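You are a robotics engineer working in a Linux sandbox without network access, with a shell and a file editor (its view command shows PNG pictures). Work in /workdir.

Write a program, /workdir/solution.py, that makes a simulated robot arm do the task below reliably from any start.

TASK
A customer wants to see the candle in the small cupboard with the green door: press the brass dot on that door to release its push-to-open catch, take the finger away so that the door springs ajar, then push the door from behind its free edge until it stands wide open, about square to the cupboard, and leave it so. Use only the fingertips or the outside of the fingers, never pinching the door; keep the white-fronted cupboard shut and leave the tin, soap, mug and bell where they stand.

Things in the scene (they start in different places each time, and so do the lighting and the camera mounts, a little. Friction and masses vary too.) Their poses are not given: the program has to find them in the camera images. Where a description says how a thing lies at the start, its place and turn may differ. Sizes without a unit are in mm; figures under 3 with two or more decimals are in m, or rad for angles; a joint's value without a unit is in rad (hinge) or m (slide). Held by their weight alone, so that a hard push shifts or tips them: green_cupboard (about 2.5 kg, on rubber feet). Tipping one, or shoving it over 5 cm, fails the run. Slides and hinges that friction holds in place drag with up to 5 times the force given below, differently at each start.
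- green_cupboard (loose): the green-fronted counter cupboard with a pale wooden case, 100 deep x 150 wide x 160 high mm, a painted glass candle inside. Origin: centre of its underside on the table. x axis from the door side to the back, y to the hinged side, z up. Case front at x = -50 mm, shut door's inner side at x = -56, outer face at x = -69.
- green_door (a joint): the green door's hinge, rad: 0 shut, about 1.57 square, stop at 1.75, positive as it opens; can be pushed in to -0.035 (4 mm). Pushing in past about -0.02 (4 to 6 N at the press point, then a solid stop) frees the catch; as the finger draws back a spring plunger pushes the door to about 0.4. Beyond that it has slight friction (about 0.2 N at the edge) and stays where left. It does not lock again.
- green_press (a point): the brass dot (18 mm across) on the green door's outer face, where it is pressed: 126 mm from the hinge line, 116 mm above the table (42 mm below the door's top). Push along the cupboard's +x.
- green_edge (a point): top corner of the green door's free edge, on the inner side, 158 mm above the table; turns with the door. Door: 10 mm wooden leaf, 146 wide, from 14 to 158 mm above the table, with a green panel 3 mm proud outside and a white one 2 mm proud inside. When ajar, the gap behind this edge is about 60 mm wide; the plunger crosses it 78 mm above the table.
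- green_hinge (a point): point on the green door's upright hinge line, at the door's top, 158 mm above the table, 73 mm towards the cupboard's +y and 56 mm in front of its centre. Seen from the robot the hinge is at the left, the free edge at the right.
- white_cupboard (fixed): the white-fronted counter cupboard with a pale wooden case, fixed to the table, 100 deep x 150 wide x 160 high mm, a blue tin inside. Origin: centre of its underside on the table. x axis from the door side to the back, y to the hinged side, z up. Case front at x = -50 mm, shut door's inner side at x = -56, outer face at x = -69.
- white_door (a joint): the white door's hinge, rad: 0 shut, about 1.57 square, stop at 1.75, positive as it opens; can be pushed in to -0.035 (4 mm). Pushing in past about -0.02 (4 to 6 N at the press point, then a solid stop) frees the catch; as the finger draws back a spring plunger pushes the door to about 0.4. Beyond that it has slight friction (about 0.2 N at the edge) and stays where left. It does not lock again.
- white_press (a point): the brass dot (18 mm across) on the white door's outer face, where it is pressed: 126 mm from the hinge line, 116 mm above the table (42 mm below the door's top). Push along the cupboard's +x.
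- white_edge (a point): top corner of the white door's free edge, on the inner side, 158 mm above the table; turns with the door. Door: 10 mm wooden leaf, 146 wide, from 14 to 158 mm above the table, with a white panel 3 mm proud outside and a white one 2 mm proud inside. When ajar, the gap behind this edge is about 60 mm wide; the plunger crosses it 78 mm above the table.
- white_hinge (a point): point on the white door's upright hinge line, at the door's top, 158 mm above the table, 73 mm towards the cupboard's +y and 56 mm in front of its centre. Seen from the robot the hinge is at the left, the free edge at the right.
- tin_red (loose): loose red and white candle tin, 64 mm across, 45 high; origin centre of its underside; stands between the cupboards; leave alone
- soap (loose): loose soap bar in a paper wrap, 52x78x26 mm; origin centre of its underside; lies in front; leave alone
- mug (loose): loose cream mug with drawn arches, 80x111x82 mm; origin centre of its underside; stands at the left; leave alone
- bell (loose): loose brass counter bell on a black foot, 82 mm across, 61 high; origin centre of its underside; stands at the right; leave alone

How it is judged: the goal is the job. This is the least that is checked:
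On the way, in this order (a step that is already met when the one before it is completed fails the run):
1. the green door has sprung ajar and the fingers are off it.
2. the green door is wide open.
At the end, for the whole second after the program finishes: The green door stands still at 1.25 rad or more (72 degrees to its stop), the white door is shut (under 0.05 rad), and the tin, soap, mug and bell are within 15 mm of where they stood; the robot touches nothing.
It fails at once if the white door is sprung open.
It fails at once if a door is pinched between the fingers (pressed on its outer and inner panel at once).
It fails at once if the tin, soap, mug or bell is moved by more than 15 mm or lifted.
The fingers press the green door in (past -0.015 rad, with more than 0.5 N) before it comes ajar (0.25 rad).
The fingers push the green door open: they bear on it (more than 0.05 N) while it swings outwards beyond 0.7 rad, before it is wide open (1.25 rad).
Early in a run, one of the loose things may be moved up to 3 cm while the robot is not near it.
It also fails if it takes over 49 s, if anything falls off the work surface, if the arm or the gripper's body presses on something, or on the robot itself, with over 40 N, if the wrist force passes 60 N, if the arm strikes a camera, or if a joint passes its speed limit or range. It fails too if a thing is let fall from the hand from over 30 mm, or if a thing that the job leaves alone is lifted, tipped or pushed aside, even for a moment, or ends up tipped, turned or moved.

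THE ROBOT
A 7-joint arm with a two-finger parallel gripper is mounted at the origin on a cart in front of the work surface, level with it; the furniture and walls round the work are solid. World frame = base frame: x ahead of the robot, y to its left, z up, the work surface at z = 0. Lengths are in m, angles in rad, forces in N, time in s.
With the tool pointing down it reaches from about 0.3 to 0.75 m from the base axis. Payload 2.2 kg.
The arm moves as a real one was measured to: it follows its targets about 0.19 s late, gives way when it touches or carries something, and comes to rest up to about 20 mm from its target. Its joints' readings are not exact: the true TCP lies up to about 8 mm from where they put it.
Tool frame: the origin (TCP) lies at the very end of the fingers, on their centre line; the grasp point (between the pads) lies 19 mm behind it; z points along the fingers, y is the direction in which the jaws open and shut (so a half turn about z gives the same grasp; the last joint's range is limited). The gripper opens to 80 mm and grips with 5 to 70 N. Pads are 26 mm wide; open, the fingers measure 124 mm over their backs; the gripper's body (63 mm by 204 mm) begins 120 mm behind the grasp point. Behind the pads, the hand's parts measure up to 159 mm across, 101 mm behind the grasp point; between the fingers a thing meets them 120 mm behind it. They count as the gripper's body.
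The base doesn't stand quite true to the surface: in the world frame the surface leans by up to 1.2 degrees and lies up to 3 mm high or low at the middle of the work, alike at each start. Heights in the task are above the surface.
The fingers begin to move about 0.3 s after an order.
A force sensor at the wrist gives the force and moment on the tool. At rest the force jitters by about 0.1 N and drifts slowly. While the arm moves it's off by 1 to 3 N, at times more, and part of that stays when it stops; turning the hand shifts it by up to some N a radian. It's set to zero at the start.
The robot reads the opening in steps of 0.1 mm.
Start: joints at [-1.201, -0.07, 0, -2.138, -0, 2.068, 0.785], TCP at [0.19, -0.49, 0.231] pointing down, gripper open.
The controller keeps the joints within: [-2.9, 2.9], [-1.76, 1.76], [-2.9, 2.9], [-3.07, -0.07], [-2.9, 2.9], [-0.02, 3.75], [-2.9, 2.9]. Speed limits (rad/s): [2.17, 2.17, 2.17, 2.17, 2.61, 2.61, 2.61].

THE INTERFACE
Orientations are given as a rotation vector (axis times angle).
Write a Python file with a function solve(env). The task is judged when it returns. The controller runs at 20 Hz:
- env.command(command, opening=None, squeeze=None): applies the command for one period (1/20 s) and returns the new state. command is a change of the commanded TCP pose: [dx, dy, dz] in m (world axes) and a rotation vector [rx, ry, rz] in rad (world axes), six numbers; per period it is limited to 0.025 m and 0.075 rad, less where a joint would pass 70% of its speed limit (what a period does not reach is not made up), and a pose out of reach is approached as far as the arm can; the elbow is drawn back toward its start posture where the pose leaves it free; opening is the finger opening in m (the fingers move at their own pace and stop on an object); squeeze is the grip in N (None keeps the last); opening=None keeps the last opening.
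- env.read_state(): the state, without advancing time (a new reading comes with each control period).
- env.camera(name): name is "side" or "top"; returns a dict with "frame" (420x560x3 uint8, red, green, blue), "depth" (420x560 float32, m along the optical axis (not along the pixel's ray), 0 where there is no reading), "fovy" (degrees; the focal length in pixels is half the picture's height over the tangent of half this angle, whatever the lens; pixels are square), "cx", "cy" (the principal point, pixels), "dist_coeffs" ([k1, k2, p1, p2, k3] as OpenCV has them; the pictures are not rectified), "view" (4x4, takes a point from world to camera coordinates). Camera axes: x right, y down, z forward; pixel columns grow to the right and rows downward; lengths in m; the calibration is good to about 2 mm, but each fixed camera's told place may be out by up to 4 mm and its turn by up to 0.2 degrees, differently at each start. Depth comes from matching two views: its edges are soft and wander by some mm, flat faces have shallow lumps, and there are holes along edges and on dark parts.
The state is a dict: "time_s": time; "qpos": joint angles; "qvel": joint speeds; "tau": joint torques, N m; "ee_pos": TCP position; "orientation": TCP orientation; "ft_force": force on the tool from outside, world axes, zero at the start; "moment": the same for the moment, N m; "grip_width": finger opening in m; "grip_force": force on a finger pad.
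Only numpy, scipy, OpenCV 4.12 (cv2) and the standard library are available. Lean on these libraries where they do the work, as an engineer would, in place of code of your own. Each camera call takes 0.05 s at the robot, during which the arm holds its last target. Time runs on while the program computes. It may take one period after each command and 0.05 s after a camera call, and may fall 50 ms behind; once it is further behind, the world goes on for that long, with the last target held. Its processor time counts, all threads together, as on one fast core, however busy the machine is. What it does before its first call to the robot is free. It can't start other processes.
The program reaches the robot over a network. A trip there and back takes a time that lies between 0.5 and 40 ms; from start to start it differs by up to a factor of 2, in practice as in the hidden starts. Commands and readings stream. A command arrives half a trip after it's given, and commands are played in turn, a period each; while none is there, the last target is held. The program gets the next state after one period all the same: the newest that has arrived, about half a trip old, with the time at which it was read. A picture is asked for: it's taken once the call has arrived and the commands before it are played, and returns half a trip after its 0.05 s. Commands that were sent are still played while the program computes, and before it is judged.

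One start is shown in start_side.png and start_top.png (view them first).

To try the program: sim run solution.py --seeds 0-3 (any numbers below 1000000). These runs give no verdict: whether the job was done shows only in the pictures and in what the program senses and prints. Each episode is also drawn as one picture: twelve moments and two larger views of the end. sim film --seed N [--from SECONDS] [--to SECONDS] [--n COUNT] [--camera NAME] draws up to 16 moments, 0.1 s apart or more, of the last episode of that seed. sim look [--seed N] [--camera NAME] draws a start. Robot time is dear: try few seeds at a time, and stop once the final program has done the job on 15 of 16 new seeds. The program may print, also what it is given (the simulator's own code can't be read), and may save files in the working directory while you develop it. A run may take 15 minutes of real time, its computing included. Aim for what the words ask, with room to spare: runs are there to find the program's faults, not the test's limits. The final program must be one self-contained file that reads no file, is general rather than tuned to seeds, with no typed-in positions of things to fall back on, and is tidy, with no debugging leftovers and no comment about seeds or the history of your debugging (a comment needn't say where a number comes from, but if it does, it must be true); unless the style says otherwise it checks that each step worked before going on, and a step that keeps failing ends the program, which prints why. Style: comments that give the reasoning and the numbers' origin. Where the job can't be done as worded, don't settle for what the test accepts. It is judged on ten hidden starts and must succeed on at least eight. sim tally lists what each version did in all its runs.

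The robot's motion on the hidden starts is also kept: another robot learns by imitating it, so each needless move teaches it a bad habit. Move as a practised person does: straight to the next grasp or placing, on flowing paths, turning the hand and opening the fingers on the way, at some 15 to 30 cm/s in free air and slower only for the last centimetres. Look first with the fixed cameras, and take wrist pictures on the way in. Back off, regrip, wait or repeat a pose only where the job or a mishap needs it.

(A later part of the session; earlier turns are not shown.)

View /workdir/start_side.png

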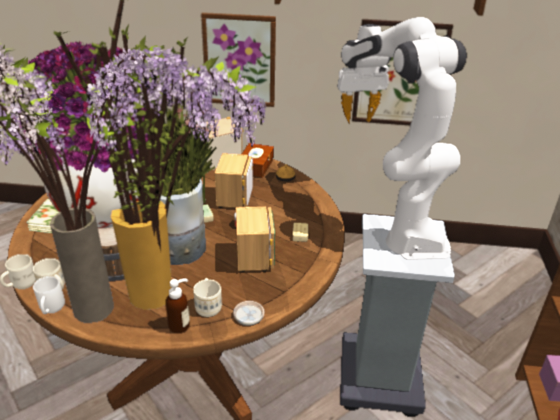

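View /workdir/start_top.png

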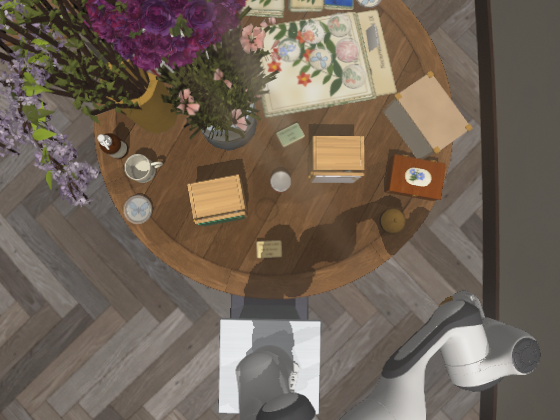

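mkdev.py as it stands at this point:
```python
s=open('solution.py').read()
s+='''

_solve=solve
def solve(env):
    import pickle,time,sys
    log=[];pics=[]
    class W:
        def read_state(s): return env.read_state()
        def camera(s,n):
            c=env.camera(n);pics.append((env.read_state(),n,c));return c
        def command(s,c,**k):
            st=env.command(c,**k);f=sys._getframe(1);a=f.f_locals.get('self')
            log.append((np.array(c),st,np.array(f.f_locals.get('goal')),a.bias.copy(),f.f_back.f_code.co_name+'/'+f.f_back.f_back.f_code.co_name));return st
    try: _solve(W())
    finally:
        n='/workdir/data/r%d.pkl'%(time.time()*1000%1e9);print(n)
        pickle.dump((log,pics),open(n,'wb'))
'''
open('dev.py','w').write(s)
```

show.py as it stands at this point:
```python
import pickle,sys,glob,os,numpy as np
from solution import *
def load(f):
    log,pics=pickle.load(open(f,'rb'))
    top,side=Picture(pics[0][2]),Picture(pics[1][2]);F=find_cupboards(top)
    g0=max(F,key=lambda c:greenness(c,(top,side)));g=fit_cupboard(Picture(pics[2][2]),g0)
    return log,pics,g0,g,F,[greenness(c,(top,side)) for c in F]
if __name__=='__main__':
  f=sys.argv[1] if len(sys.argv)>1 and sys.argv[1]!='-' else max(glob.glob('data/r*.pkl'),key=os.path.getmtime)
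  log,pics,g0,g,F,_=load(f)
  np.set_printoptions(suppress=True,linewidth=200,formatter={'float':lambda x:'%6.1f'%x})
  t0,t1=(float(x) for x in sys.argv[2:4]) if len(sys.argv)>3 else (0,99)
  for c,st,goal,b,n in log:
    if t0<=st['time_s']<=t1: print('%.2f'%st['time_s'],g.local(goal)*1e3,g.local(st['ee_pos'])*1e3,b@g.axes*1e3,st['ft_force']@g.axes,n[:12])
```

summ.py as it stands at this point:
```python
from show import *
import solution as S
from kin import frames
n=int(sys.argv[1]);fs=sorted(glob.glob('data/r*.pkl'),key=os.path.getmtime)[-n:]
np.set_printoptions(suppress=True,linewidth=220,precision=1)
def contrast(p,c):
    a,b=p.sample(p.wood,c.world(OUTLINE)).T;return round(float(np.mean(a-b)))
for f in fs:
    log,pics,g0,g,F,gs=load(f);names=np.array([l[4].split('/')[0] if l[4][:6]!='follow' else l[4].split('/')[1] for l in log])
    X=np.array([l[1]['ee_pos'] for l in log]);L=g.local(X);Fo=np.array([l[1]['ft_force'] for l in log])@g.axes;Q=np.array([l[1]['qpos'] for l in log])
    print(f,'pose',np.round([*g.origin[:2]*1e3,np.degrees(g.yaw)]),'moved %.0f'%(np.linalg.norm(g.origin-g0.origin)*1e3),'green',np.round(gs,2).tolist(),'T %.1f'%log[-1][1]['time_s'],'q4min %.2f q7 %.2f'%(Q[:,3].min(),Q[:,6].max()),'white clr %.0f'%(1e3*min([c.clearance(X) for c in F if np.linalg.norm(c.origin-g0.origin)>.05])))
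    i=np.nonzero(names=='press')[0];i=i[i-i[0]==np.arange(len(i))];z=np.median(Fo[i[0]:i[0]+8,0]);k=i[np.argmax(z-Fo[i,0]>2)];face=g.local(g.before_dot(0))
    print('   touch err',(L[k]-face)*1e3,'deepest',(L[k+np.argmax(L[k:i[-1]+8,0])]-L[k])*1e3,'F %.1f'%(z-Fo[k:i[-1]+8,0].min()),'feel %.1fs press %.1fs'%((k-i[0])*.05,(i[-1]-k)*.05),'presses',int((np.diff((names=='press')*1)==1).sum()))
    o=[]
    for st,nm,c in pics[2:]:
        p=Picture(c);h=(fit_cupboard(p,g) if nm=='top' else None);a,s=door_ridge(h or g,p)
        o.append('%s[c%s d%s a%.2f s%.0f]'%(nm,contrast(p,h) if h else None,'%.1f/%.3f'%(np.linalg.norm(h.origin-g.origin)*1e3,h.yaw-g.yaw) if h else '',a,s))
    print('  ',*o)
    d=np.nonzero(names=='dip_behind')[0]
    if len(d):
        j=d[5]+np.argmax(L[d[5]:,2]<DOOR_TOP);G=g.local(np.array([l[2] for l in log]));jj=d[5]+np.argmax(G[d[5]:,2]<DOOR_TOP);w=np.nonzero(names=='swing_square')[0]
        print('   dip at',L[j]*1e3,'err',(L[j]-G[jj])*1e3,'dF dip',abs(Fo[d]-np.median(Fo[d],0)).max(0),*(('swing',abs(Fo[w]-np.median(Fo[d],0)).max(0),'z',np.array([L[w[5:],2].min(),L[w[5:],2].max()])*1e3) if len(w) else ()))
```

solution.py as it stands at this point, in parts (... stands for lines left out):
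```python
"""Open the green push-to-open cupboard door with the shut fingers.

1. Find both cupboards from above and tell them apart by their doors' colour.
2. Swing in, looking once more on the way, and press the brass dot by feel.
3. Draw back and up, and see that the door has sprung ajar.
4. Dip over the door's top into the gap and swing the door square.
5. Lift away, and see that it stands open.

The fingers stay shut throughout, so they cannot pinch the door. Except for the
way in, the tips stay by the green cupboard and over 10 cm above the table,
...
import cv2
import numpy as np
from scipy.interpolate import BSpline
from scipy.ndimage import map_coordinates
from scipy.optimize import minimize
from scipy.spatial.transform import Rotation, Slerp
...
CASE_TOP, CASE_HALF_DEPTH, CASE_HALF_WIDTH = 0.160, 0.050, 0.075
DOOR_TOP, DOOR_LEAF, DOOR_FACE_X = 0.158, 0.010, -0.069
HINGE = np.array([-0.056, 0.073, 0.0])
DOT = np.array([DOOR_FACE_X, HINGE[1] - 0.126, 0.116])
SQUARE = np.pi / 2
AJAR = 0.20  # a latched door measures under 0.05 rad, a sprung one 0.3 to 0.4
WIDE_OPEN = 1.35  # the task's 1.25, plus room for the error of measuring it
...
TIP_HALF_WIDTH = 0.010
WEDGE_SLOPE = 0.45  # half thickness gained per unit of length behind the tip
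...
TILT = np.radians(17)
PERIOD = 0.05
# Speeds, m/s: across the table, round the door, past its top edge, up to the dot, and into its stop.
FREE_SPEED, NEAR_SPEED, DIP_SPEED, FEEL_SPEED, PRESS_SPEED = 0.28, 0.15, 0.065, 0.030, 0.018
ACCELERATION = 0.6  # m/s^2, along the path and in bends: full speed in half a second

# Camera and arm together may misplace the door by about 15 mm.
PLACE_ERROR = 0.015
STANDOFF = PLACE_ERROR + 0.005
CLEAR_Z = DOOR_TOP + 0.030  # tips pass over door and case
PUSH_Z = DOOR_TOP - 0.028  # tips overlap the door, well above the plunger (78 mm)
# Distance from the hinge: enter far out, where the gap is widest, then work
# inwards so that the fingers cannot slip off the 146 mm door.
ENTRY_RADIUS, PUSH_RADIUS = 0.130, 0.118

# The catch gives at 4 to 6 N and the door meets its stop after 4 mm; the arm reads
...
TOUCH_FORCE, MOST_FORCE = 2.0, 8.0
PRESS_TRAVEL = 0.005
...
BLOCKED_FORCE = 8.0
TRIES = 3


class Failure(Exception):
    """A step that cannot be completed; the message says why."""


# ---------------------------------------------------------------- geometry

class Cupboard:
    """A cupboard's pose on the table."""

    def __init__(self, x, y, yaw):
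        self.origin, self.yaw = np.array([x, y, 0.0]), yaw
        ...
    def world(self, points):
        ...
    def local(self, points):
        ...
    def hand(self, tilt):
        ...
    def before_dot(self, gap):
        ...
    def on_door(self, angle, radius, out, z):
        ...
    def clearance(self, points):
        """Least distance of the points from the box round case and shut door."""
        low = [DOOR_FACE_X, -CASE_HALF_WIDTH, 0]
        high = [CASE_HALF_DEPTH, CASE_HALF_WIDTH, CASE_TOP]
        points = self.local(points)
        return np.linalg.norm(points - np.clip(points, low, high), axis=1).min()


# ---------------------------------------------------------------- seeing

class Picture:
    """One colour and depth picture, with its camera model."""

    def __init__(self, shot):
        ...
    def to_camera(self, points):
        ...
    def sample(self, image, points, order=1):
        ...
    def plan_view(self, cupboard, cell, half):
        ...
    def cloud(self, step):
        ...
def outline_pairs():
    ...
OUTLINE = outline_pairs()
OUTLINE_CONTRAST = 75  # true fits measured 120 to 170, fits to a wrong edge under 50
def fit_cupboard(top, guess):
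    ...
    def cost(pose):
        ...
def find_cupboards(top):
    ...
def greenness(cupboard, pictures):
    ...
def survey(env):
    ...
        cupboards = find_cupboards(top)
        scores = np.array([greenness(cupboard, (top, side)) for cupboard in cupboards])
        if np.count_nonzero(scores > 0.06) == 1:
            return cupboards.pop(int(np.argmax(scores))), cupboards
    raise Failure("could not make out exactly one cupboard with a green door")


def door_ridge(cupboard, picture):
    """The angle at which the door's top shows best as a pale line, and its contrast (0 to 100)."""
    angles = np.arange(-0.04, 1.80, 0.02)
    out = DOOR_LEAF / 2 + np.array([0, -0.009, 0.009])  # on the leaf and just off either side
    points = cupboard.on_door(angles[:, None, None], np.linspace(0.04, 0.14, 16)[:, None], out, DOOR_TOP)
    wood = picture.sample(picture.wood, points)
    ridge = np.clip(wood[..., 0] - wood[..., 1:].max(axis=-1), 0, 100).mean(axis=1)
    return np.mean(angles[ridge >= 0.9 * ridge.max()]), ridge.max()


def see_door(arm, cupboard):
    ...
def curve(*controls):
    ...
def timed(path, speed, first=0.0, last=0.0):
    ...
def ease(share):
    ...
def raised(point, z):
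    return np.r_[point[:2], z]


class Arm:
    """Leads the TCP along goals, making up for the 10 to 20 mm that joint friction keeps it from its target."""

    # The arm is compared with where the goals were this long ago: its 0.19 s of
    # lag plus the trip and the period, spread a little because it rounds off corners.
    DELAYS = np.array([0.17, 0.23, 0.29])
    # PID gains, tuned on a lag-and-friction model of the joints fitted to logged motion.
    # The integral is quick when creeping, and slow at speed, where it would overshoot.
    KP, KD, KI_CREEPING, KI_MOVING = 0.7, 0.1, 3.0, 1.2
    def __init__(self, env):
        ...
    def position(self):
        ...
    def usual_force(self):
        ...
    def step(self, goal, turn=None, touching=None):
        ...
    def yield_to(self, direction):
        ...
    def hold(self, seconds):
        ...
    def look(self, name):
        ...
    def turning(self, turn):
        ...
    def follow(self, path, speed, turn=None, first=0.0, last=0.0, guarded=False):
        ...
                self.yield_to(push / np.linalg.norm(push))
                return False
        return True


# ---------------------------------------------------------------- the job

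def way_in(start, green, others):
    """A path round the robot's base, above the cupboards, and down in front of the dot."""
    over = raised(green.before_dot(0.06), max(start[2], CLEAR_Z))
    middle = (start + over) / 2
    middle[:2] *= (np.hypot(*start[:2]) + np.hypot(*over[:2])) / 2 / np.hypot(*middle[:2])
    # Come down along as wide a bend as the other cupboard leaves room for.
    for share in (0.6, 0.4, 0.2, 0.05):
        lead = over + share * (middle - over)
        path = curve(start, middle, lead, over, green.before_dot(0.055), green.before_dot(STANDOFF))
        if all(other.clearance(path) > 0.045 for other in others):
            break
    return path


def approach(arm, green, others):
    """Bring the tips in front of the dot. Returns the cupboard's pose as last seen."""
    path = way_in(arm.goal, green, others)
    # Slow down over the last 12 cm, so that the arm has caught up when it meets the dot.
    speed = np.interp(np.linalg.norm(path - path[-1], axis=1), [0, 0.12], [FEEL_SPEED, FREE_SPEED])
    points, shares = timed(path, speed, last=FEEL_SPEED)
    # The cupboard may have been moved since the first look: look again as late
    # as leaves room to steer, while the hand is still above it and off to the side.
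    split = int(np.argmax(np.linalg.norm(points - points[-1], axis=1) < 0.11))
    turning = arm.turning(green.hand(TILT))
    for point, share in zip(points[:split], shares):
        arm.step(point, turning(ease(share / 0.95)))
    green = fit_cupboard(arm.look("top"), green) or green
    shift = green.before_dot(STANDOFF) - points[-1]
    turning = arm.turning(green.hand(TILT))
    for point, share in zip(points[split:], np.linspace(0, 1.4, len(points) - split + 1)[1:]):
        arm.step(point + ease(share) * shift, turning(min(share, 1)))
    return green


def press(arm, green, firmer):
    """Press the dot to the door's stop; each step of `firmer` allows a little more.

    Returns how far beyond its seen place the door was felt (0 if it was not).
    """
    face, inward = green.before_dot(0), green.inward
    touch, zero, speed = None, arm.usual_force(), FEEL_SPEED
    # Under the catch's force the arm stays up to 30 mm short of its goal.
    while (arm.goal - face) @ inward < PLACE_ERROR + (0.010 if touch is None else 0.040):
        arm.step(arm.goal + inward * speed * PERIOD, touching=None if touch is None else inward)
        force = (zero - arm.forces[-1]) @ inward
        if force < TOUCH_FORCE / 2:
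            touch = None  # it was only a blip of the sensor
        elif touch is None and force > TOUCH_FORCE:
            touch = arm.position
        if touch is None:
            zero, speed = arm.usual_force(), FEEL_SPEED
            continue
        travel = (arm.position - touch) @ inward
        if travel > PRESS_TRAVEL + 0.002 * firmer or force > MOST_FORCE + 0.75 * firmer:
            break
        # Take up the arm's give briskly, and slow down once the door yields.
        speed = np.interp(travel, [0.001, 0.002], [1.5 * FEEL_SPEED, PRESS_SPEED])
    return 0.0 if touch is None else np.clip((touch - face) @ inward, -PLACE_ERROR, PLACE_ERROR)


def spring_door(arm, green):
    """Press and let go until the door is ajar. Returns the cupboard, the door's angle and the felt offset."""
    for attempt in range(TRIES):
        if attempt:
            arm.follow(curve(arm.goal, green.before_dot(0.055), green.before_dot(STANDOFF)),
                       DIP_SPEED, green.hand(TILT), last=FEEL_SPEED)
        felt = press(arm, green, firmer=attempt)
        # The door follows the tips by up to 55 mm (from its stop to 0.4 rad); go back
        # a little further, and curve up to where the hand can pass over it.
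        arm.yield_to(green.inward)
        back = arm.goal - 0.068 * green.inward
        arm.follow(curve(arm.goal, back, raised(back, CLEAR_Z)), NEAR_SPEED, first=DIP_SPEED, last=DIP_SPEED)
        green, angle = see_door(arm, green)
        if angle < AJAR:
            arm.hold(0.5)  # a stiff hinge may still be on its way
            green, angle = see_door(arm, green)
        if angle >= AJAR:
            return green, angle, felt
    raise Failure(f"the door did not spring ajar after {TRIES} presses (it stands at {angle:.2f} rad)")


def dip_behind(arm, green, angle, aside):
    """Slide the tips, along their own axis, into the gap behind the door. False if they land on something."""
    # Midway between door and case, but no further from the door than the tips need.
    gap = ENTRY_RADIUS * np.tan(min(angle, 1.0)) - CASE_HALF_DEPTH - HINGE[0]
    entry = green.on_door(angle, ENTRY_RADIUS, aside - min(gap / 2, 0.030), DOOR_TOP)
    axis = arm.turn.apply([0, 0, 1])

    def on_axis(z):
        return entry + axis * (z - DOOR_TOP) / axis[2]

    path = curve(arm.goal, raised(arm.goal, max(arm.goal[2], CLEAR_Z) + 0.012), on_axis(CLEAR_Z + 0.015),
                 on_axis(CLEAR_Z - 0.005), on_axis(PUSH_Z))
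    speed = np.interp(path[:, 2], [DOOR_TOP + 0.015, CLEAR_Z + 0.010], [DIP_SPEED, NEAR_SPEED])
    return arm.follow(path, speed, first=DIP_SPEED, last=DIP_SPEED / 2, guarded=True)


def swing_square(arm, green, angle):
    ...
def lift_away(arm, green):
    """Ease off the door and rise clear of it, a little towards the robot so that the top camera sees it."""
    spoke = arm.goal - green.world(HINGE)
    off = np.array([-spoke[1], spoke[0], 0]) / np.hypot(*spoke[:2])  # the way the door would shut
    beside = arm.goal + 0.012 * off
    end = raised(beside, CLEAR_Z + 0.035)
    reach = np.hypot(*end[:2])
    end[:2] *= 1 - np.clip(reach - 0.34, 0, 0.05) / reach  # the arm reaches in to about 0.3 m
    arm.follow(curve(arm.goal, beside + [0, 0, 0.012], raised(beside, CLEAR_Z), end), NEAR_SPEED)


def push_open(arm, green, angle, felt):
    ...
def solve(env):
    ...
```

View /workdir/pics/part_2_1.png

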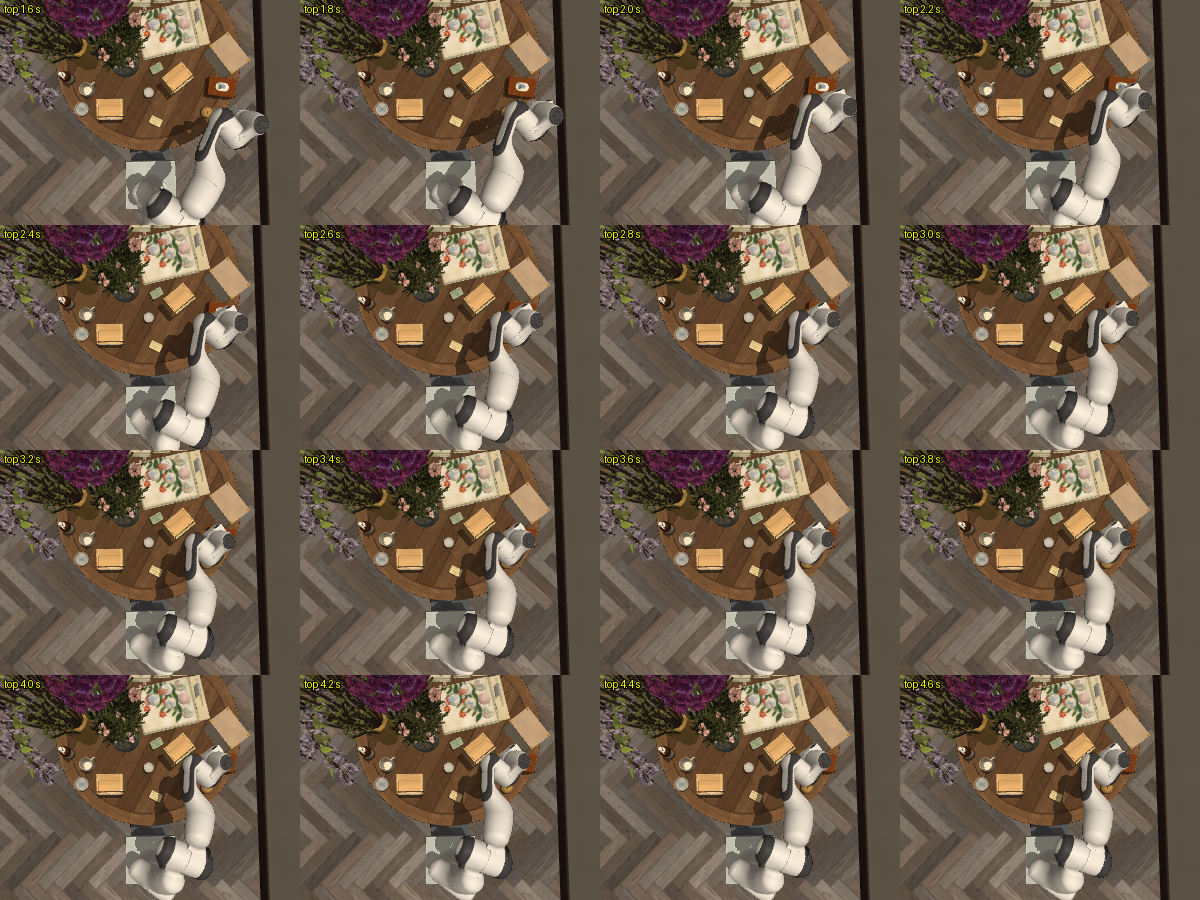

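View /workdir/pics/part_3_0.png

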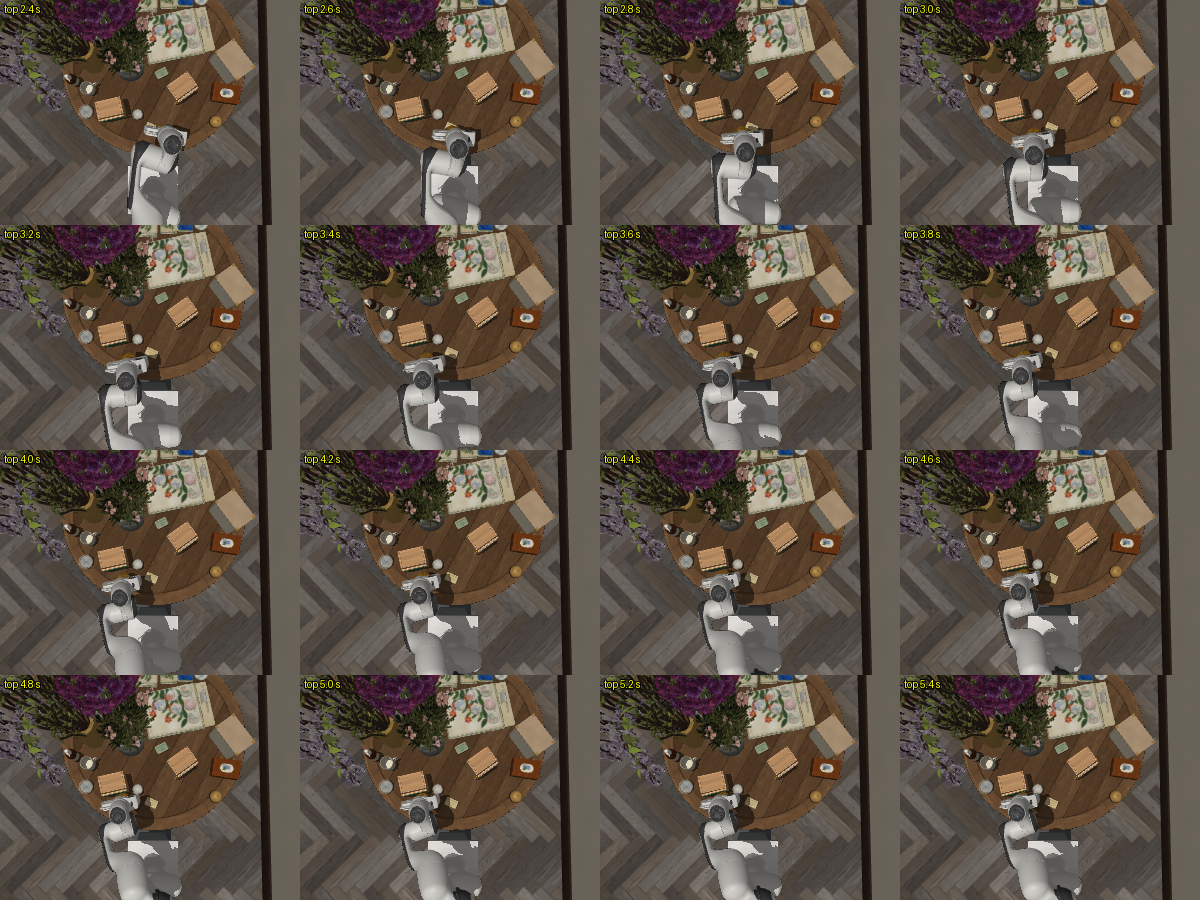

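```bash
cd /workdir; cat > when.py <<'E'
from show import *
import subprocess
for a in sys.argv[1:]:
    seed,f=a.split(':');log,pics,g0,g,F,_=load('data/r%s.pkl'%f);top=Picture(pics[0][2])
    uv=cv2.projectPoints(top.to_camera(g0.world([[0.01,0,.16]])),np.zeros(3),np.zeros(3),top.K,top.dist)[0].ravel()*300/560
    out=[]
    for t0 in(0.4,2.0):
        p=subprocess.run(f'sim film --seed {seed} --from {t0} --to {t0+1.5} --n 16 --camera top',shell=True,capture_output=True,text=True).stdout.split()[-1]
        im=cv2.imread(p).astype(float);u,v=uv.astype(int)
        out+=[im[r*225+v-14:r*225+v+10,c*300+u-17:c*300+u+17] for r in range(4) for c in range(4)]
    d=[abs(a-b).mean() for a,b in zip(out[1:],out)];print(seed,np.round(d).astype(int))
    k=int(np.argmax(d));t=.4+.1*k
    for l in log:
        if t-.03<l[1]['time_s']<t+.13: x=l[1]['ee_pos'];print('  ',round(l[1]['time_s'],2),g0.local(x).round(3),'box %.3f'%g0.clearance(x[None]),'centre %.3f'%np.linalg.norm(g0.local(x)-[0,0,.08]),'xy %.3f'%np.hypot(*g0.local(x)[:2]))
E
python3 when.py 0:215649168 1:215650468 2:215651452 3:215648581 4:215333821
```

```text
0 [0 0 0 0 0 0 0 0 0 0 0 0 0 0 0 0 0 0 0 0 0 0 0 0 0 0 6 0 0 0 0]
   2.99 [-0.154 -0.119  0.211] box 0.108 centre 0.235 xy 0.194
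   3.04 [-0.153 -0.111  0.209] box 0.104 centre 0.229 xy 0.189
   3.09 [-0.151 -0.104  0.205] box 0.099 centre 0.223 xy 0.184
1 [ 0  0  0  0  0  0  0  0  0  0  0  0  0  0  0  0  0  0  0 21  0  0  0  0
  0  0  0  0  0  0  0]
   2.31 [-0.161 -0.052  0.194] box 0.098 centre 0.204 xy 0.170
   2.36 [-0.157 -0.053  0.187] box 0.093 centre 0.198 xy 0.166
   2.41 [-0.154 -0.053  0.18 ] box 0.087 centre 0.191 xy 0.163
2 [ 0  0  0  0  0  0  0  0 24  0  0  0  0  0  0  0  0  0  0  0  0  0  0  0
  0  0  0  0  0  0  0]
   1.18 [ 0.029 -0.481  0.226] box 0.411 centre 0.504 xy 0.482
   1.23 [ 0.029 -0.467  0.226] box 0.398 centre 0.491 xy 0.468
   1.27 [ 0.029 -0.454  0.226] box 0.384 centre 0.477 xy 0.455
   1.32 [ 0.029 -0.44   0.226] box 0.371 centre 0.464 xy 0.441
3 [ 0  0  0  0  0  0  0  0  0  0  0  0  0 21  0  0  0  0  0  0  0  0  0  0
  0  0  0  0  0  0  0]
   1.72 [-0.148 -0.313  0.226] box 0.259 centre 0.375 xy 0.346
   1.77 [-0.145 -0.299  0.226] box 0.246 centre 0.363 xy 0.332
   1.82 [-0.143 -0.285  0.226] box 0.233 centre 0.351 xy 0.319
4 [ 0  0  0  0  0  0  0  0  0  0  0  0  0  0  0  0  0  0  0  0  0  0 17  0
  0  0  0  0  0  0  0]
   2.62 [-0.086 -0.274  0.227] box 0.210 centre 0.322 xy 0.287
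   2.67 [-0.09  -0.26   0.227] box 0.198 centre 0.312 xy 0.276
   2.72 [-0.094 -0.247  0.227] box 0.187 centre 0.303 xy 0.264
```

```bash
cd /workdir; python3 - <<'E'
s=open('solution.py').read()
def rep(a,b):
    global s
    assert s.count(a)==1,(a,s.count(a));s=s.replace(a,b)
def between(a,b,new):
    global s
    i=s.index(a);j=s.index(b,i);s=s[:i]+new+s[j:]
rep("STANDOFF = PLACE_ERROR + 0.005\n","""STANDOFF = PLACE_ERROR + 0.003  # from here on the tips feel their way to the dot
LOOK_GAP = PLACE_ERROR + 0.030  # safe even if the cupboard has been moved 3 cm towards the hand
""")
rep("KP, KD, KI_CREEPING, KI_MOVING = 0.7, 0.1, 3.0, 1.2","KP, KD, KI_CREEPING, KI_MOVING = 0.5, 0.06, 2.5, 1.2")
rep("""    # PID gains, tuned on a lag-and-friction model of the joints fitted to logged motion.
""","""    # PID gains; with half as much again of P and D the outstretched arm starts to sway.
""")
between("def door_ridge","# ------------",'''def door_from_above(cupboard, top):
    """The angle at which the door's top edge shows as a pale line, or None if too little of it does."""
    angles = np.arange(-0.04, 1.80, 0.02)
    out = DOOR_LEAF / 2 + np.array([0, -0.009, 0.009])  # on the leaf and just off either side
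    points = cupboard.on_door(angles[:, None, None], np.linspace(0.04, 0.14, 16)[:, None], out, DOOR_TOP)
    wood = top.sample(top.wood, points)
    ridge = np.clip(wood[..., 0] - wood[..., 1:].max(axis=-1), 0, 100).mean(axis=1)  # 100 if all of it shows
    return np.mean(angles[ridge >= 0.9 * ridge.max()]) if ridge.max() > 30 else None


def door_from_side(cupboard, side):
    """The door's angle from depth points above the plunger and below the hand, or None if there are few."""
    x, y, z = (cupboard.local(side.cloud(2)) - HINGE).T
    radius = np.hypot(x, y)
    angles = np.arctan2(-x, -y) - DOOR_LEAF / np.maximum(radius, DOOR_LEAF)  # the outer face is what shows
    angles = angles[(0.09 < z) & (z < 0.15) & (0.07 < radius) & (radius < 0.15) & (-0.1 < angles) & (angles < 1.8)]
    return np.median(angles) if len(angles) > 20 else None


def see_door(arm, cupboard):
    """The cupboard's pose, which a push may have shifted, and its door's angle.

    The view from above is the more exact; the side view serves if the arm hides the door.
    """
    for _ in range(TRIES):
        top = arm.look("top")
        cupboard = fit_cupboard(top, cupboard) or cupboard
        angle = door_from_above(cupboard, top)
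        if angle is None:
            angle = door_from_side(cupboard, arm.look("side"))
        if angle is not None:
            return cupboard, angle
    raise Failure("neither camera shows where the green door stands")


''')
between("def way_in","def press(",'''def way_in(start, green, others):
    """A path round the robot's base, above the cupboards, and down in front of the dot."""
    over = raised(green.before_dot(LOOK_GAP + 0.025), max(start[2], CLEAR_Z))
    middle = (start + over) / 2
    middle[:2] *= (np.hypot(*start[:2]) + np.hypot(*over[:2])) / 2 / np.hypot(*middle[:2])
    # Come down along as wide a bend as the other cupboard leaves room for.
    for share in (0.6, 0.4, 0.2, 0.05):
        lead = over + share * (middle - over)
        path = curve(start, middle, lead, over, green.before_dot(LOOK_GAP + 0.020), green.before_dot(LOOK_GAP))
        if all(other.clearance(path) > 0.045 for other in others):  # the fingers' half thickness, and as much again
            break
    return path


def approach(arm, green, others):
    """Bring the tips down in front of the dot. Returns the cupboard's pose as last seen.

    The cupboard may be moved while the hand is on its way, so the camera is asked
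    twice more: in time to steer without a detour, and when the hand is close by.
    Should the arm hide the cupboard then, the pose from the look before stands.
    """
    path = way_in(arm.goal, green, others)
    speed = np.interp(np.linalg.norm(path - path[-1], axis=1), [0, 0.10], [DIP_SPEED, FREE_SPEED])
    points, shares = timed(path, speed, last=DIP_SPEED)
    split = int(np.argmax(np.linalg.norm(points - points[-1], axis=1) < 0.10))
    turning = arm.turning(green.hand(TILT))
    for point, share in zip(points[:split], shares):
        arm.step(point, turning(ease(share / 0.95)))
    green = fit_cupboard(arm.look("top"), green) or green
    shift = green.before_dot(LOOK_GAP) - points[-1]
    turning = arm.turning(green.hand(TILT))
    for point, share in zip(points[split:], np.linspace(0, 1, len(points) - split + 1)[1:]):
        arm.step(point + ease(share) * shift, turning(share))
    return fit_cupboard(arm.look("top"), green) or green


def line_up(arm, green):
    """Join the dot's axis and slow down along it, so that the arm has caught up when it meets the door."""
    end = green.before_dot(STANDOFF)
    room = max((end - arm.goal) @ green.inward, 0.010)
    path = curve(arm.goal, end - 0.7 * room * green.inward, end)
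    speed = np.interp(np.linalg.norm(path - end, axis=1), [0, 0.025, 0.075], [FEEL_SPEED, DIP_SPEED, NEAR_SPEED])
    arm.follow(path, speed, green.hand(TILT), first=DIP_SPEED, last=FEEL_SPEED)


''')
between("def press(arm","def dip_behind",'''def press(arm, green, firmer):
    """Press the dot to the door's stop; each step of `firmer` allows a little more.

    Returns the TCP's position on first touching the door, or None if it met nothing.
    """
    face, inward = green.before_dot(0), green.inward
    touch, zero, speed = None, arm.usual_force(), FEEL_SPEED
    # The arm trails its goal by 10 mm when free, and by up to 30 mm more under the catch's force.
    while (arm.goal - face) @ inward < PLACE_ERROR + (0.010 if touch is None else 0.040):
        arm.step(arm.goal + inward * speed * PERIOD, touching=None if touch is None else inward)
        force = (zero - arm.forces[-1]) @ inward
        if force < TOUCH_FORCE / 2:
            touch = None  # a blip of the sensor, or a bounce
        elif touch is None and force > TOUCH_FORCE:
            touch = arm.position
        if touch is None:
            zero, speed = arm.usual_force(), FEEL_SPEED
            continue
        travel = (arm.position - touch) @ inward
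        if travel > PRESS_TRAVEL + 0.002 * firmer or force > MOST_FORCE + 0.75 * firmer:
            break
        if travel > 0.001:  # the arm's give is taken up and the door yields
            speed = PRESS_SPEED
    return touch


def spring_door(arm, green):
    """Press and let go until the door is ajar.

    Returns the cupboard, the door's angle, and how far beyond its seen place the door was felt.
    """
    for attempt in range(TRIES):
        line_up(arm, green)
        touch = press(arm, green, firmer=attempt)
        # The door follows the tips by up to 55 mm (from its stop to 0.4 rad); go back
        # a little further, and curve up to where the hand can pass over it.
        arm.yield_to(green.inward)
        back = arm.goal - 0.068 * green.inward
        arm.follow(curve(arm.goal, back, raised(back, CLEAR_Z)), NEAR_SPEED, first=DIP_SPEED, last=DIP_SPEED)
        green, angle = see_door(arm, green)
        if angle < AJAR:
            arm.hold(0.5)  # a stiff hinge may still be on its way
            green, angle = see_door(arm, green)
        if angle >= AJAR:
            felt = 0.0 if touch is None else (touch - green.before_dot(0)) @ green.inward
            return green, angle, np.clip(felt, -PLACE_ERROR, PLACE_ERROR)
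    raise Failure(f"the door did not spring ajar after {TRIES} presses (it stands at {angle:.2f} rad)")


''')
rep('''raised(beside, CLEAR_Z), end), NEAR_SPEED)
''','''raised(beside, CLEAR_Z), end), NEAR_SPEED)
    arm.hold(0.2)  # the arm's lag
''')
rep("looking once more on the way","looking again on the way")
open('solution.py','w').write(s)
s=open('show.py').read()
s=s.replace("g=fit_cupboard(Picture(pics[2][2]),g0)","g=fit_cupboard(Picture(pics[3][2]),g0) or g0")
open('show.py','w').write(s)
s=open('summ.py').read()
s=s.replace("a,s=door_ridge(h or g,p)","a=(door_from_above if nm=='top' else door_from_side)(h or g,p)").replace("a%.2f s%.0f]","a%.2f]").replace("'',a,s))","'',9 if a is None else a))")
s=s.replace("'feel %.1fs","'sway',np.ptp(L[i[0]+3:k+1,1:],axis=0)*1e3 if k>i[0]+3 else None,'feel %.1fs")
open('summ.py','w').write(s)
E
python3 - <<'E'
import os;os.chdir('/workdir')
from show import *
import time
for f in sorted(glob.glob('data/r*.pkl'),key=os.path.getmtime)[1:]:
    log,pics,g0,g,F,_=load(f)
    for i,(st,n,c) in enumerate(pics):
        if n=='side': t=time.time();print(f,i,door_from_side(g0 if i==1 else g,Picture(c)),round(time.time()-t,3))
E
python3 mkdev.py; sim run dev.py --seeds 0-1;  sim run dev.py --seeds 5-6; python3 summ.py 4
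```

```text
data/r214907385.pkl 1 -0.05429765486084337 0.01
data/r214907385.pkl 4 0.263879047250447 0.01
data/r214907385.pkl 6 1.5945781404277233 0.009
data/r215333821.pkl 1 -0.05429765486084337 0.01
data/r215648581.pkl 1 -0.010014050594315177 0.008
data/r215649168.pkl 1 None 0.008
data/r215650468.pkl 1 None 0.008
data/r215650468.pkl 5 1.6147215094399372 0.008
data/r215651452.pkl 1 0.002829919063833397 0.013
seed 0: ran (11.95 s)
  peaks (forces smoothed over 0.04 s; joint_speed as a share of its limit): {'wrist_N': 8.81, 'joint_speed': 0.33}
  printed:
    The door is ajar at 0.40 rad.
    The door stands open at 1.55 rad.
    /workdir/data/r215877354.pkl
seed 1: ran (11.35 s)
  peaks (forces smoothed over 0.04 s; joint_speed as a share of its limit): {'wrist_N': 7.67, 'joint_speed': 0.48}
  printed:
    The door is ajar at 0.36 rad.
    The door stands open at 1.66 rad.
    /workdir/data/r215876098.pkl
seed 0 drawn, picture: /workdir/pics/film_15_0.png
seed 1 drawn, picture: /workdir/pics/film_15_1.png
2 run
seed 5: ran (10.2 s)
  peaks (forces smoothed over 0.04 s; joint_speed as a share of its limit): {'wrist_N': 14.86, 'joint_speed': 0.26}
  printed:
    The door is ajar at 0.32 rad.
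    The door stands open at 1.60 rad.
    /workdir/data/r215898198.pkl
seed 6: ran (12.32 s)
  peaks (forces smoothed over 0.04 s; joint_speed as a share of its limit): {'wrist_N': 9.07, 'joint_speed': 0.29}
  printed:
    The door is ajar at 0.29 rad.
    The door stands open at 1.53 rad.
    /workdir/data/r215900357.pkl
seed 5 drawn, picture: /workdir/pics/film_17_5.png
seed 6 drawn, picture: /workdir/pics/film_17_6.png
2 run
data/r215876098.pkl pose [ 679. -165.   38.] moved 25 green [0.0, 0.18000000715255737] T 10.0 q4min -2.18 q7 0.80 white clr 385
   touch err [-4.5 -0.4 -0.1] deepest [ 5.2 -0.4 -0. ] F 8.6 sway [1.3 0.3] feel 0.7s press 0.6s presses 1
   top[c142 d25.0/0.002 a0.01] top[c140 d0.0/0.000 a0.01] top[c108 d0.3/0.003 a0.36] top[c107 d0.3/0.003 a1.66]
   dip at [-80.8 -54.  156.4] err [-0.5  4.6 -0.2] dF dip [1.4 1.1 1.9] swing [3.3 1.8 2. ] z [127.6 130.4]
data/r215877354.pkl pose [511. 242.  13.] moved 17 green [0.18000000715255737, 0.0] T 10.6 q4min -2.89 q7 1.16 white clr 158
   touch err [-1.1 -1.  -0.2] deepest [ 5.6 -0.4 -2.3] F 8.4 sway [2.9 0.2] feel 0.8s press 0.4s presses 1
   top[c135 d17.1/-0.002 a0.01] top[c136 d0.1/-0.001 a0.01] top[c102 d0.3/0.004 a0.40] top[c100 d0.3/0.002 a1.55]
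   dip at [-81.8 -58.5 156.3] err [-2.2  0.2  0.1] dF dip [1.3 0.7 1.2] swing [2.5 2.6 2.2] z [126.4 133.8]
data/r215898198.pkl pose [ 644. -191.   -5.] moved 0 green [0.0, 0.2199999988079071] T 8.8 q4min -2.47 q7 0.82 white clr 295
   touch err [-8.  -0.9  0.3] deepest [0. 0. 0.] F 8.3 sway [1.2 0.6] feel 0.5s press 0.0s presses 1
   top[c148 d0.0/0.000 a0.01] top[c148 d0.0/0.000 a0.01] top[c128 d22.8/0.036 a0.32] top[c129 d22.9/0.034 a1.60]
   dip at [-86.2 -39.6 157.4] err [-4.5  2.   1. ] dF dip [1.6 1.  1.1] swing [3.6 2.9 2.2] z [127.2 131.2]
data/r215900357.pkl pose [569. 265.  -0.] moved 24 green [0.23000000417232513, -0.009999999776482582] T 10.9 q4min -2.74 q7 1.49 white clr 143
   touch err [ 1.8  1.4 -0.4] deepest [ 5.6 -0.7 -1.3] F 8.5 sway [2.4 0.9] feel 0.9s press 0.5s presses 1
   top[c115 d0.1/-0.001 a0.00] top[c115 d0.1/-0.001 a0.00] top[c95 d0.1/0.007 a0.29] top[c94 d0.1/0.005 a1.53]
   dip at [-73.3 -60.2 156. ] err [-3.6 -1.9 -0.9] dF dip [1.4 0.8 1.3] swing [2.6 2.5 1.8] z [127.5 134.5]
```

```bash
cd /workdir; python3 show.py data/r215898198.pkl 2.0 4.6; python3 - <<'E'
from show import *
log,pics,g0,g,F,_=load('data/r215898198.pkl');h=fit_cupboard(Picture(pics[4][2]),g)
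print([round(p[0]['time_s'],2) for p in pics],g0.local(h.origin))
E
sed -i 's/for t0 in(0.4,2.0)/for t0 in(0.4,2.0,3.6)/' when.py; python3 when.py 5:215898198 6:215900357 0:215877354 1:215876098
```

```text
2.04 [-149.7  -59.2  169.7] [-168.6  -74.0  205.8] [  -5.1   -2.2    2.6] [  -2.3   -1.9    0.8] approach/sol
2.09 [-147.6  -57.4  160.6] [-165.9  -71.2  201.1] [  -4.6   -2.2    2.5] [  -2.1   -1.9    1.2] approach/sol
2.14 [-145.7  -56.0  152.4] [-162.9  -68.3  194.5] [  -4.3   -2.2    2.5] [  -3.6   -1.7    0.1] approach/sol
2.19 [-143.8  -55.1  145.0] [-160.2  -65.4  186.4] [  -3.9   -2.2    2.4] [  -2.6   -1.7   -0.2] approach/sol
2.24 [-142.0  -54.4  138.3] [-157.9  -62.7  177.2] [  -3.6   -2.2    2.4] [  -3.4   -1.5   -0.6] approach/sol
2.29 [-140.0  -53.9  132.3] [-156.0  -60.3  167.6] [  -3.2   -2.1    2.3] [  -2.9   -2.1   -0.4] approach/sol
2.34 [-138.0  -53.5  127.1] [-154.2  -58.4  158.3] [  -2.8   -2.0    2.2] [  -3.6   -2.1   -1.1] approach/sol
2.39 [-135.7  -53.3  122.4] [-152.2  -56.8  149.6] [  -2.3   -1.9    2.2] [  -3.9   -3.0   -1.2] approach/sol
2.44 [-133.2  -53.1  118.5] [-150.0  -55.5  141.8] [  -1.9   -1.9    2.2] [  -3.2   -3.0   -1.3] approach/sol
2.49 [-130.2  -53.0  115.5] [-147.8  -54.5  134.8] [  -1.5   -1.8    2.3] [  -2.3   -2.9   -1.3] approach/sol
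2.54 [-126.9  -53.0  113.7] [-145.9  -53.8  128.8] [  -1.1   -1.8    2.3] [  -2.2   -2.4   -1.4] approach/sol
2.59 [-123.6  -53.0  113.1] [-144.2  -53.2  123.6] [  -0.7   -1.8    2.4] [  -2.8   -2.2   -0.8] approach/sol
2.71 [-120.4  -53.0  113.1] [-139.3  -52.6  116.1] [  -0.2   -1.8    2.5] [  -2.7   -2.0   -1.3] follow/line_
2.76 [-117.4  -53.0  113.1] [-136.7  -52.5  114.6] [   0.4   -1.9    2.6] [  -2.7   -2.5   -1.7] follow/line_
2.81 [-114.6  -53.0  113.1] [-134.0  -52.6  114.0] [   1.1   -1.9    2.6] [  -2.8   -2.2   -0.9] follow/line_
2.86 [-112.0  -53.0  113.1] [-130.9  -52.6  113.9] [   1.8   -2.0    2.6] [  -3.5   -2.3   -1.3] follow/line_
2.91 [-109.6  -53.0  113.1] [-127.5  -52.6  114.2] [   2.5   -2.0    2.5] [  -2.6   -2.7   -1.1] follow/line_
2.96 [-107.3  -53.0  113.1] [-124.0  -52.5  114.5] [   3.1   -2.0    2.4] [  -2.0   -2.6   -0.8] follow/line_
3.01 [-105.2  -53.0  113.1] [-120.7  -52.3  114.7] [   3.6   -2.1    2.3] [  -2.2   -3.0   -1.0] follow/line_
3.06 [-103.3  -53.0  113.1] [-117.8  -52.2  114.7] [   4.1   -2.2    2.1] [  -2.6   -2.8   -1.0] follow/line_
3.11 [-101.4  -53.0  113.1] [-115.3  -52.2  114.6] [   4.5   -2.2    1.9] [  -3.0   -2.5   -0.9] follow/line_
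3.16 [ -99.7  -53.0  113.1] [-112.8  -52.2  114.4] [   5.0   -2.3    1.7] [  -2.8   -3.4   -0.5] follow/line_
3.21 [ -98.1  -53.0  113.1] [-110.3  -52.3  114.3] [   5.5   -2.4    1.6] [  -2.6   -2.9   -0.3] follow/line_
3.26 [ -96.6  -53.0  113.1] [-107.6  -52.4  114.2] [   6.0   -2.5    1.4] [  -3.5   -2.5   -0.2] follow/line_
3.31 [ -95.1  -53.0  113.1] [-105.0  -52.5  114.1] [   6.3   -2.6    1.3] [  -3.2   -2.7   -0.2] press/spring
3.36 [ -93.6  -53.0  113.1] [-102.5  -52.6  114.0] [   6.7   -2.7    1.1] [  -2.7   -2.1   -0.8] press/spring
3.41 [ -92.1  -53.0  113.1] [-100.2  -52.6  113.9] [   6.9   -2.7    1.0] [  -3.5   -2.6   -1.3] press/spring
3.46 [ -90.6  -53.0  113.1] [ -98.2  -52.7  113.6] [   7.0   -2.8    0.9] [  -3.7   -2.8   -1.4] press/spring
3.51 [ -89.1  -53.0  113.1] [ -96.4  -52.8  113.4] [   7.1   -2.8    0.9] [  -3.0   -2.3   -1.5] press/spring
3.56 [ -87.6  -53.0  113.1] [ -94.8  -52.9  113.2] [   7.2   -2.8    0.8] [  -2.7   -2.8   -1.1] press/spring
3.61 [ -86.1  -53.0  113.1] [ -93.2  -53.1  113.1] [   7.2   -2.8    0.8] [  -3.3   -2.3   -1.1] press/spring
3.66 [ -84.6  -53.0  113.1] [ -91.6  -53.3  113.0] [   7.2   -2.8    0.8] [  -3.2   -2.3   -1.6] press/spring
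3.71 [ -83.1  -53.0  113.1] [ -89.9  -53.4  113.1] [   7.2   -2.8    0.8] [  -2.6   -2.3   -1.3] press/spring
3.76 [ -81.6  -53.0  113.1] [ -88.2  -53.4  113.2] [   7.2   -2.7    0.8] [  -3.0   -2.9   -1.3] press/spring
3.81 [ -80.1  -53.0  113.1] [ -86.6  -53.9  113.4] [   7.2   -2.7    0.8] [ -11.5  -22.5    5.9] press/spring
3.86 [ -90.3  -53.0  113.1] [ -89.4  -61.0  113.8] [   7.2   -2.6    0.8] [  -4.2   -5.1   -2.0] follow/sprin
3.91 [ -95.4  -53.0  113.4] [ -89.1  -63.7  114.0] [   7.4   -2.2    0.7] [  -5.4   -4.4    0.1] follow/sprin
3.96 [-101.8  -53.0  114.1] [ -88.9  -63.4  113.4] [   7.5   -1.5    0.7] [  -6.1   -5.0   -0.0] follow/sprin
4.01 [-108.8  -53.0  115.5] [ -89.2  -62.2  112.7] [   7.7   -0.9    0.6] [  -6.0   -7.0    0.4] follow/sprin
4.06 [-115.7  -53.0  117.5] [ -90.2  -60.5  111.5] [   7.8   -0.3    0.7] [  -4.7   -5.3    0.7] follow/sprin
4.11 [-122.2  -53.0  120.3] [ -92.4  -58.9  110.0] [   7.8    0.1    0.8] [  -4.0   -2.8   -0.6] follow/sprin
4.16 [-128.4  -53.0  123.8] [ -95.4  -57.3  108.8] [   7.8    0.5    1.0] [  -3.5   -3.0   -1.7] follow/sprin
4.21 [-134.0  -53.0  128.2] [ -99.2  -56.3  108.7] [   7.6    0.7    1.3] [  -2.6   -3.0   -1.6] follow/sprin
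4.26 [-138.9  -53.0  133.3] [-103.6  -56.0  109.7] [   7.3    0.9    1.7] [  -2.4   -1.2   -1.8] follow/sprin
4.31 [-143.1  -53.0  139.1] [-108.4  -56.2  112.2] [   6.8    1.1    2.1] [  -3.3   -2.2   -1.4] follow/sprin
4.36 [-146.5  -53.0  145.3] [-113.7  -56.7  116.1] [   6.2    1.3    2.5] [  -1.7   -1.9   -1.3] follow/sprin
4.41 [-149.2  -53.0  151.9] [-119.3  -57.3  121.3] [   5.6    1.5    2.8] [  -2.1   -2.0   -1.0] follow/sprin
4.46 [-151.3  -53.0  158.7] [-124.9  -57.7  127.4] [   4.9    1.8    3.1] [  -2.6   -1.0   -0.8] follow/sprin
4.51 [-152.8  -53.0  165.7] [-130.2  -57.7  134.2] [   4.3    2.1    3.3] [  -3.9   -2.1   -1.3] follow/sprin
4.56 [-153.8  -53.0  172.7] [-134.9  -57.2  141.4] [   3.7    2.3    3.4] [  -3.5   -2.3   -1.2] follow/sprin
[0.06, 0.12, 1.84, 2.66, 4.78, 8.89] [-0.01229779  0.01914359  0.        ]
5 [ 0  0  0  0  0  0  0  0  0  0  0  0  0  0  0  0  0  0  0  0  0  0  0  0
  0  0  0  0  0  0  0  0  0 21 14  1  0  0  0  0  0  0  0  0  0  0  0]
   3.71 [-0.09  -0.053  0.113] box 0.021 centre 0.110 xy 0.105
   3.76 [-0.088 -0.053  0.113] box 0.019 centre 0.108 xy 0.103
   3.81 [-0.087 -0.054  0.113] box 0.018 centre 0.107 xy 0.102
6 [ 0  0  0  0  0  0  0  0  0  0  0  0  0  0  0  0  0  0  0  0  0  0  0  0
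 21  0  0  0  0  0  0  0  0  0  0  0  0  0  0  0  0  0  0  0  0  0  0]
   2.78 [-0.134 -0.221  0.226] box 0.173 centre 0.297 xy 0.259
   2.83 [-0.136 -0.208  0.225] box 0.163 centre 0.288 xy 0.249
   2.88 [-0.137 -0.195  0.224] box 0.152 centre 0.279 xy 0.238
0 [0 0 0 0 0 0 0 0 0 0 0 0 0 0 0 0 0 0 0 0 0 0 0 0 0 0 6 0 0 0 0 0 0 0 0 0 0
 0 0 0 0 0 0 0 0 0 0]
   2.99 [-0.163 -0.113  0.209] box 0.112 centre 0.236 xy 0.198
   3.04 [-0.162 -0.106  0.205] box 0.108 centre 0.231 xy 0.193
   3.09 [-0.161 -0.099  0.202] box 0.104 centre 0.225 xy 0.189
1 [ 0  0  0  0  0  0  0  0  0  0  0  0  0  0  0  0  0  0  0 21  0  0  0  0
  0  0  0  0  0  0  0  0  0  0  0  0  0  1  1  1  0  1  1  1  2  2  0]
   2.31 [-0.169 -0.053  0.188] box 0.104 centre 0.207 xy 0.177
   2.36 [-0.165 -0.053  0.181] box 0.098 centre 0.200 xy 0.173
   2.41 [-0.161 -0.054  0.173] box 0.093 centre 0.194 xy 0.170
```

```bash
cd /workdir; python3 - <<'E'
s=open('solution.py').read()
def rep(a,b):
    global s
    assert s.count(a)==1,(a,s.count(a));s=s.replace(a,b)
rep('''towards the hand
''','''towards the hand
# Things get moved early in a run (seen up to 3.8 s, even with the tips 1 cm away),
# so the hand should not close that gap before this time.
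SETTLED_TIME = 4.3
''')
rep('''    speed = np.interp(np.linalg.norm(path - path[-1], axis=1), [0, 0.10], [DIP_SPEED, FREE_SPEED])
    points, shares = timed(path, speed, last=DIP_SPEED)
''','''    # Pace the way so as to arrive when the scene has settled, rather than stop short of the door.
    slowing = np.interp(np.linalg.norm(path - path[-1], axis=1), [0, 0.10], [DIP_SPEED, FREE_SPEED])
    for speed in np.linspace(FREE_SPEED, NEAR_SPEED, 14):
        points, shares = timed(path, np.minimum(speed, slowing), last=DIP_SPEED)
        early = SETTLED_TIME - arm.state["time_s"] - len(points) * PERIOD
        if early <= 0:
            break
    arm.hold(early)
''')
open('solution.py','w').write(s)
E
python3 mkdev.py; sim run dev.py --seeds 5-8; python3 summ.py 4
```

```text
seed 5: ran (12.1 s)
  peaks (forces smoothed over 0.04 s; joint_speed as a share of its limit): {'wrist_N': 7.3, 'joint_speed': 0.25}
  printed:
    The door is ajar at 0.31 rad.
    The door stands open at 1.60 rad.
    /workdir/data/r216064830.pkl
seed 6: ran (12.97 s)
  peaks (forces smoothed over 0.04 s; joint_speed as a share of its limit): {'wrist_N': 9.08, 'joint_speed': 0.29}
  printed:
    The door is ajar at 0.29 rad.
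    The door stands open at 1.53 rad.
    /workdir/data/r216064976.pkl
seed 7: ran (12.65 s)
  peaks (forces smoothed over 0.04 s; joint_speed as a share of its limit): {'wrist_N': 8.83, 'joint_speed': 0.25}
  printed:
    The door is ajar at 0.34 rad.
    The door stands open at 1.60 rad.
    /workdir/data/r216070363.pkl
seed 8: ran (12.89 s, 0.05 s of it while the program computed)
  peaks (forces smoothed over 0.04 s; joint_speed as a share of its limit): {'wrist_N': 9.11, 'joint_speed': 0.32}
  printed:
    The door is ajar at 0.34 rad.
    The door stands open at 1.54 rad.
    /workdir/data/r216071645.pkl
seed 5 drawn, picture: /workdir/pics/film_21_5.png
seed 6 drawn, picture: /workdir/pics/film_21_6.png
seed 7 drawn, picture: /workdir/pics/film_21_7.png
seed 8 drawn, picture: /workdir/pics/film_21_8.png
4 run
data/r216064830.pkl pose [ 644. -191.   -5.] moved 0 green [0.0, 0.2199999988079071] T 10.7 q4min -2.49 q7 0.83 white clr 301
   touch err [-18.8  -0.3  -1.3] deepest [ 1.7 -0.7  0.1] F 2.7 sway [0.5 0.7] feel 0.5s press 0.2s presses 1
   top[c148 d0.0/0.000 a0.01] top[c148 d0.0/0.000 a0.01] top[c131 d27.8/0.011 a0.31] top[c132 d27.9/0.012 a1.60]
   dip at [-100.1  -48.   155.6] err [-3.7  1.5 -1.2] dF dip [2.4 1.  1.7] swing [3.9 2.  2.2] z [127.3 131.3]
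data/r216064976.pkl pose [569. 265.  -0.] moved 24 green [0.23000000417232513, -0.009999999776482582] T 11.6 q4min -2.74 q7 1.49 white clr 143
   touch err [ 1.9  1.4 -0.3] deepest [ 5.5 -0.6 -1.3] F 8.8 sway [1.8 1. ] feel 0.9s press 0.5s presses 1
   top[c115 d0.1/-0.001 a0.00] top[c115 d0.0/-0.002 a0.00] top[c95 d0.1/0.005 a0.29] top[c94 d0.2/0.005 a1.53]
   dip at [-73.3 -59.9 156. ] err [-3.8 -1.6 -1. ] dF dip [1.  0.9 0.8] swing [2.9 2.  2.2] z [127.4 134.5]
data/r216070363.pkl pose [ 627. -235.  -20.] moved 16 green [0.0, 0.17000000178813934] T 11.3 q4min -2.52 q7 0.86 white clr 261
   touch err [ 0.5  0.1 -0.4] deepest [ 5.2 -0.7 -0.6] F 8.6 sway [0.7 1.4] feel 0.8s press 0.5s presses 1
   top[c157 d16.0/-0.000 a0.01] top[c158 d0.0/0.000 a0.01] top[c127 d0.4/0.001 a0.34] top[c123 d0.4/0.000 a1.60]
   dip at [-77.8 -57.2 155.3] err [-3.8  1.1 -1.3] dF dip [1.2 0.9 2.1] swing [3.1 2.5 1.5] z [126.6 131.2]
data/r216071645.pkl pose [559. 129.  -4.] moved 15 green [0.18000000715255737, 0.009999999776482582] T 11.5 q4min -2.90 q7 1.28 white clr 169
   touch err [ 3.6 -0.7 -0.4] deepest [ 5.1 -0.2 -2.2] F 8.2 sway [2.3 0.7] feel 0.9s press 0.4s presses 1
   top[c133 d0.1/-0.001 a0.00] top[c133 d0.1/-0.001 a0.00] top[c116 d0.5/0.008 a0.34] top[c114 d0.4/0.006 a1.54]
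   dip at [-73.8 -57.9 156.5] err [-2.9  0.8 -0.2] dF dip [1.1 1.9 1.4] swing [2.8 2.2 1.3] z [126.8 134.1]
```

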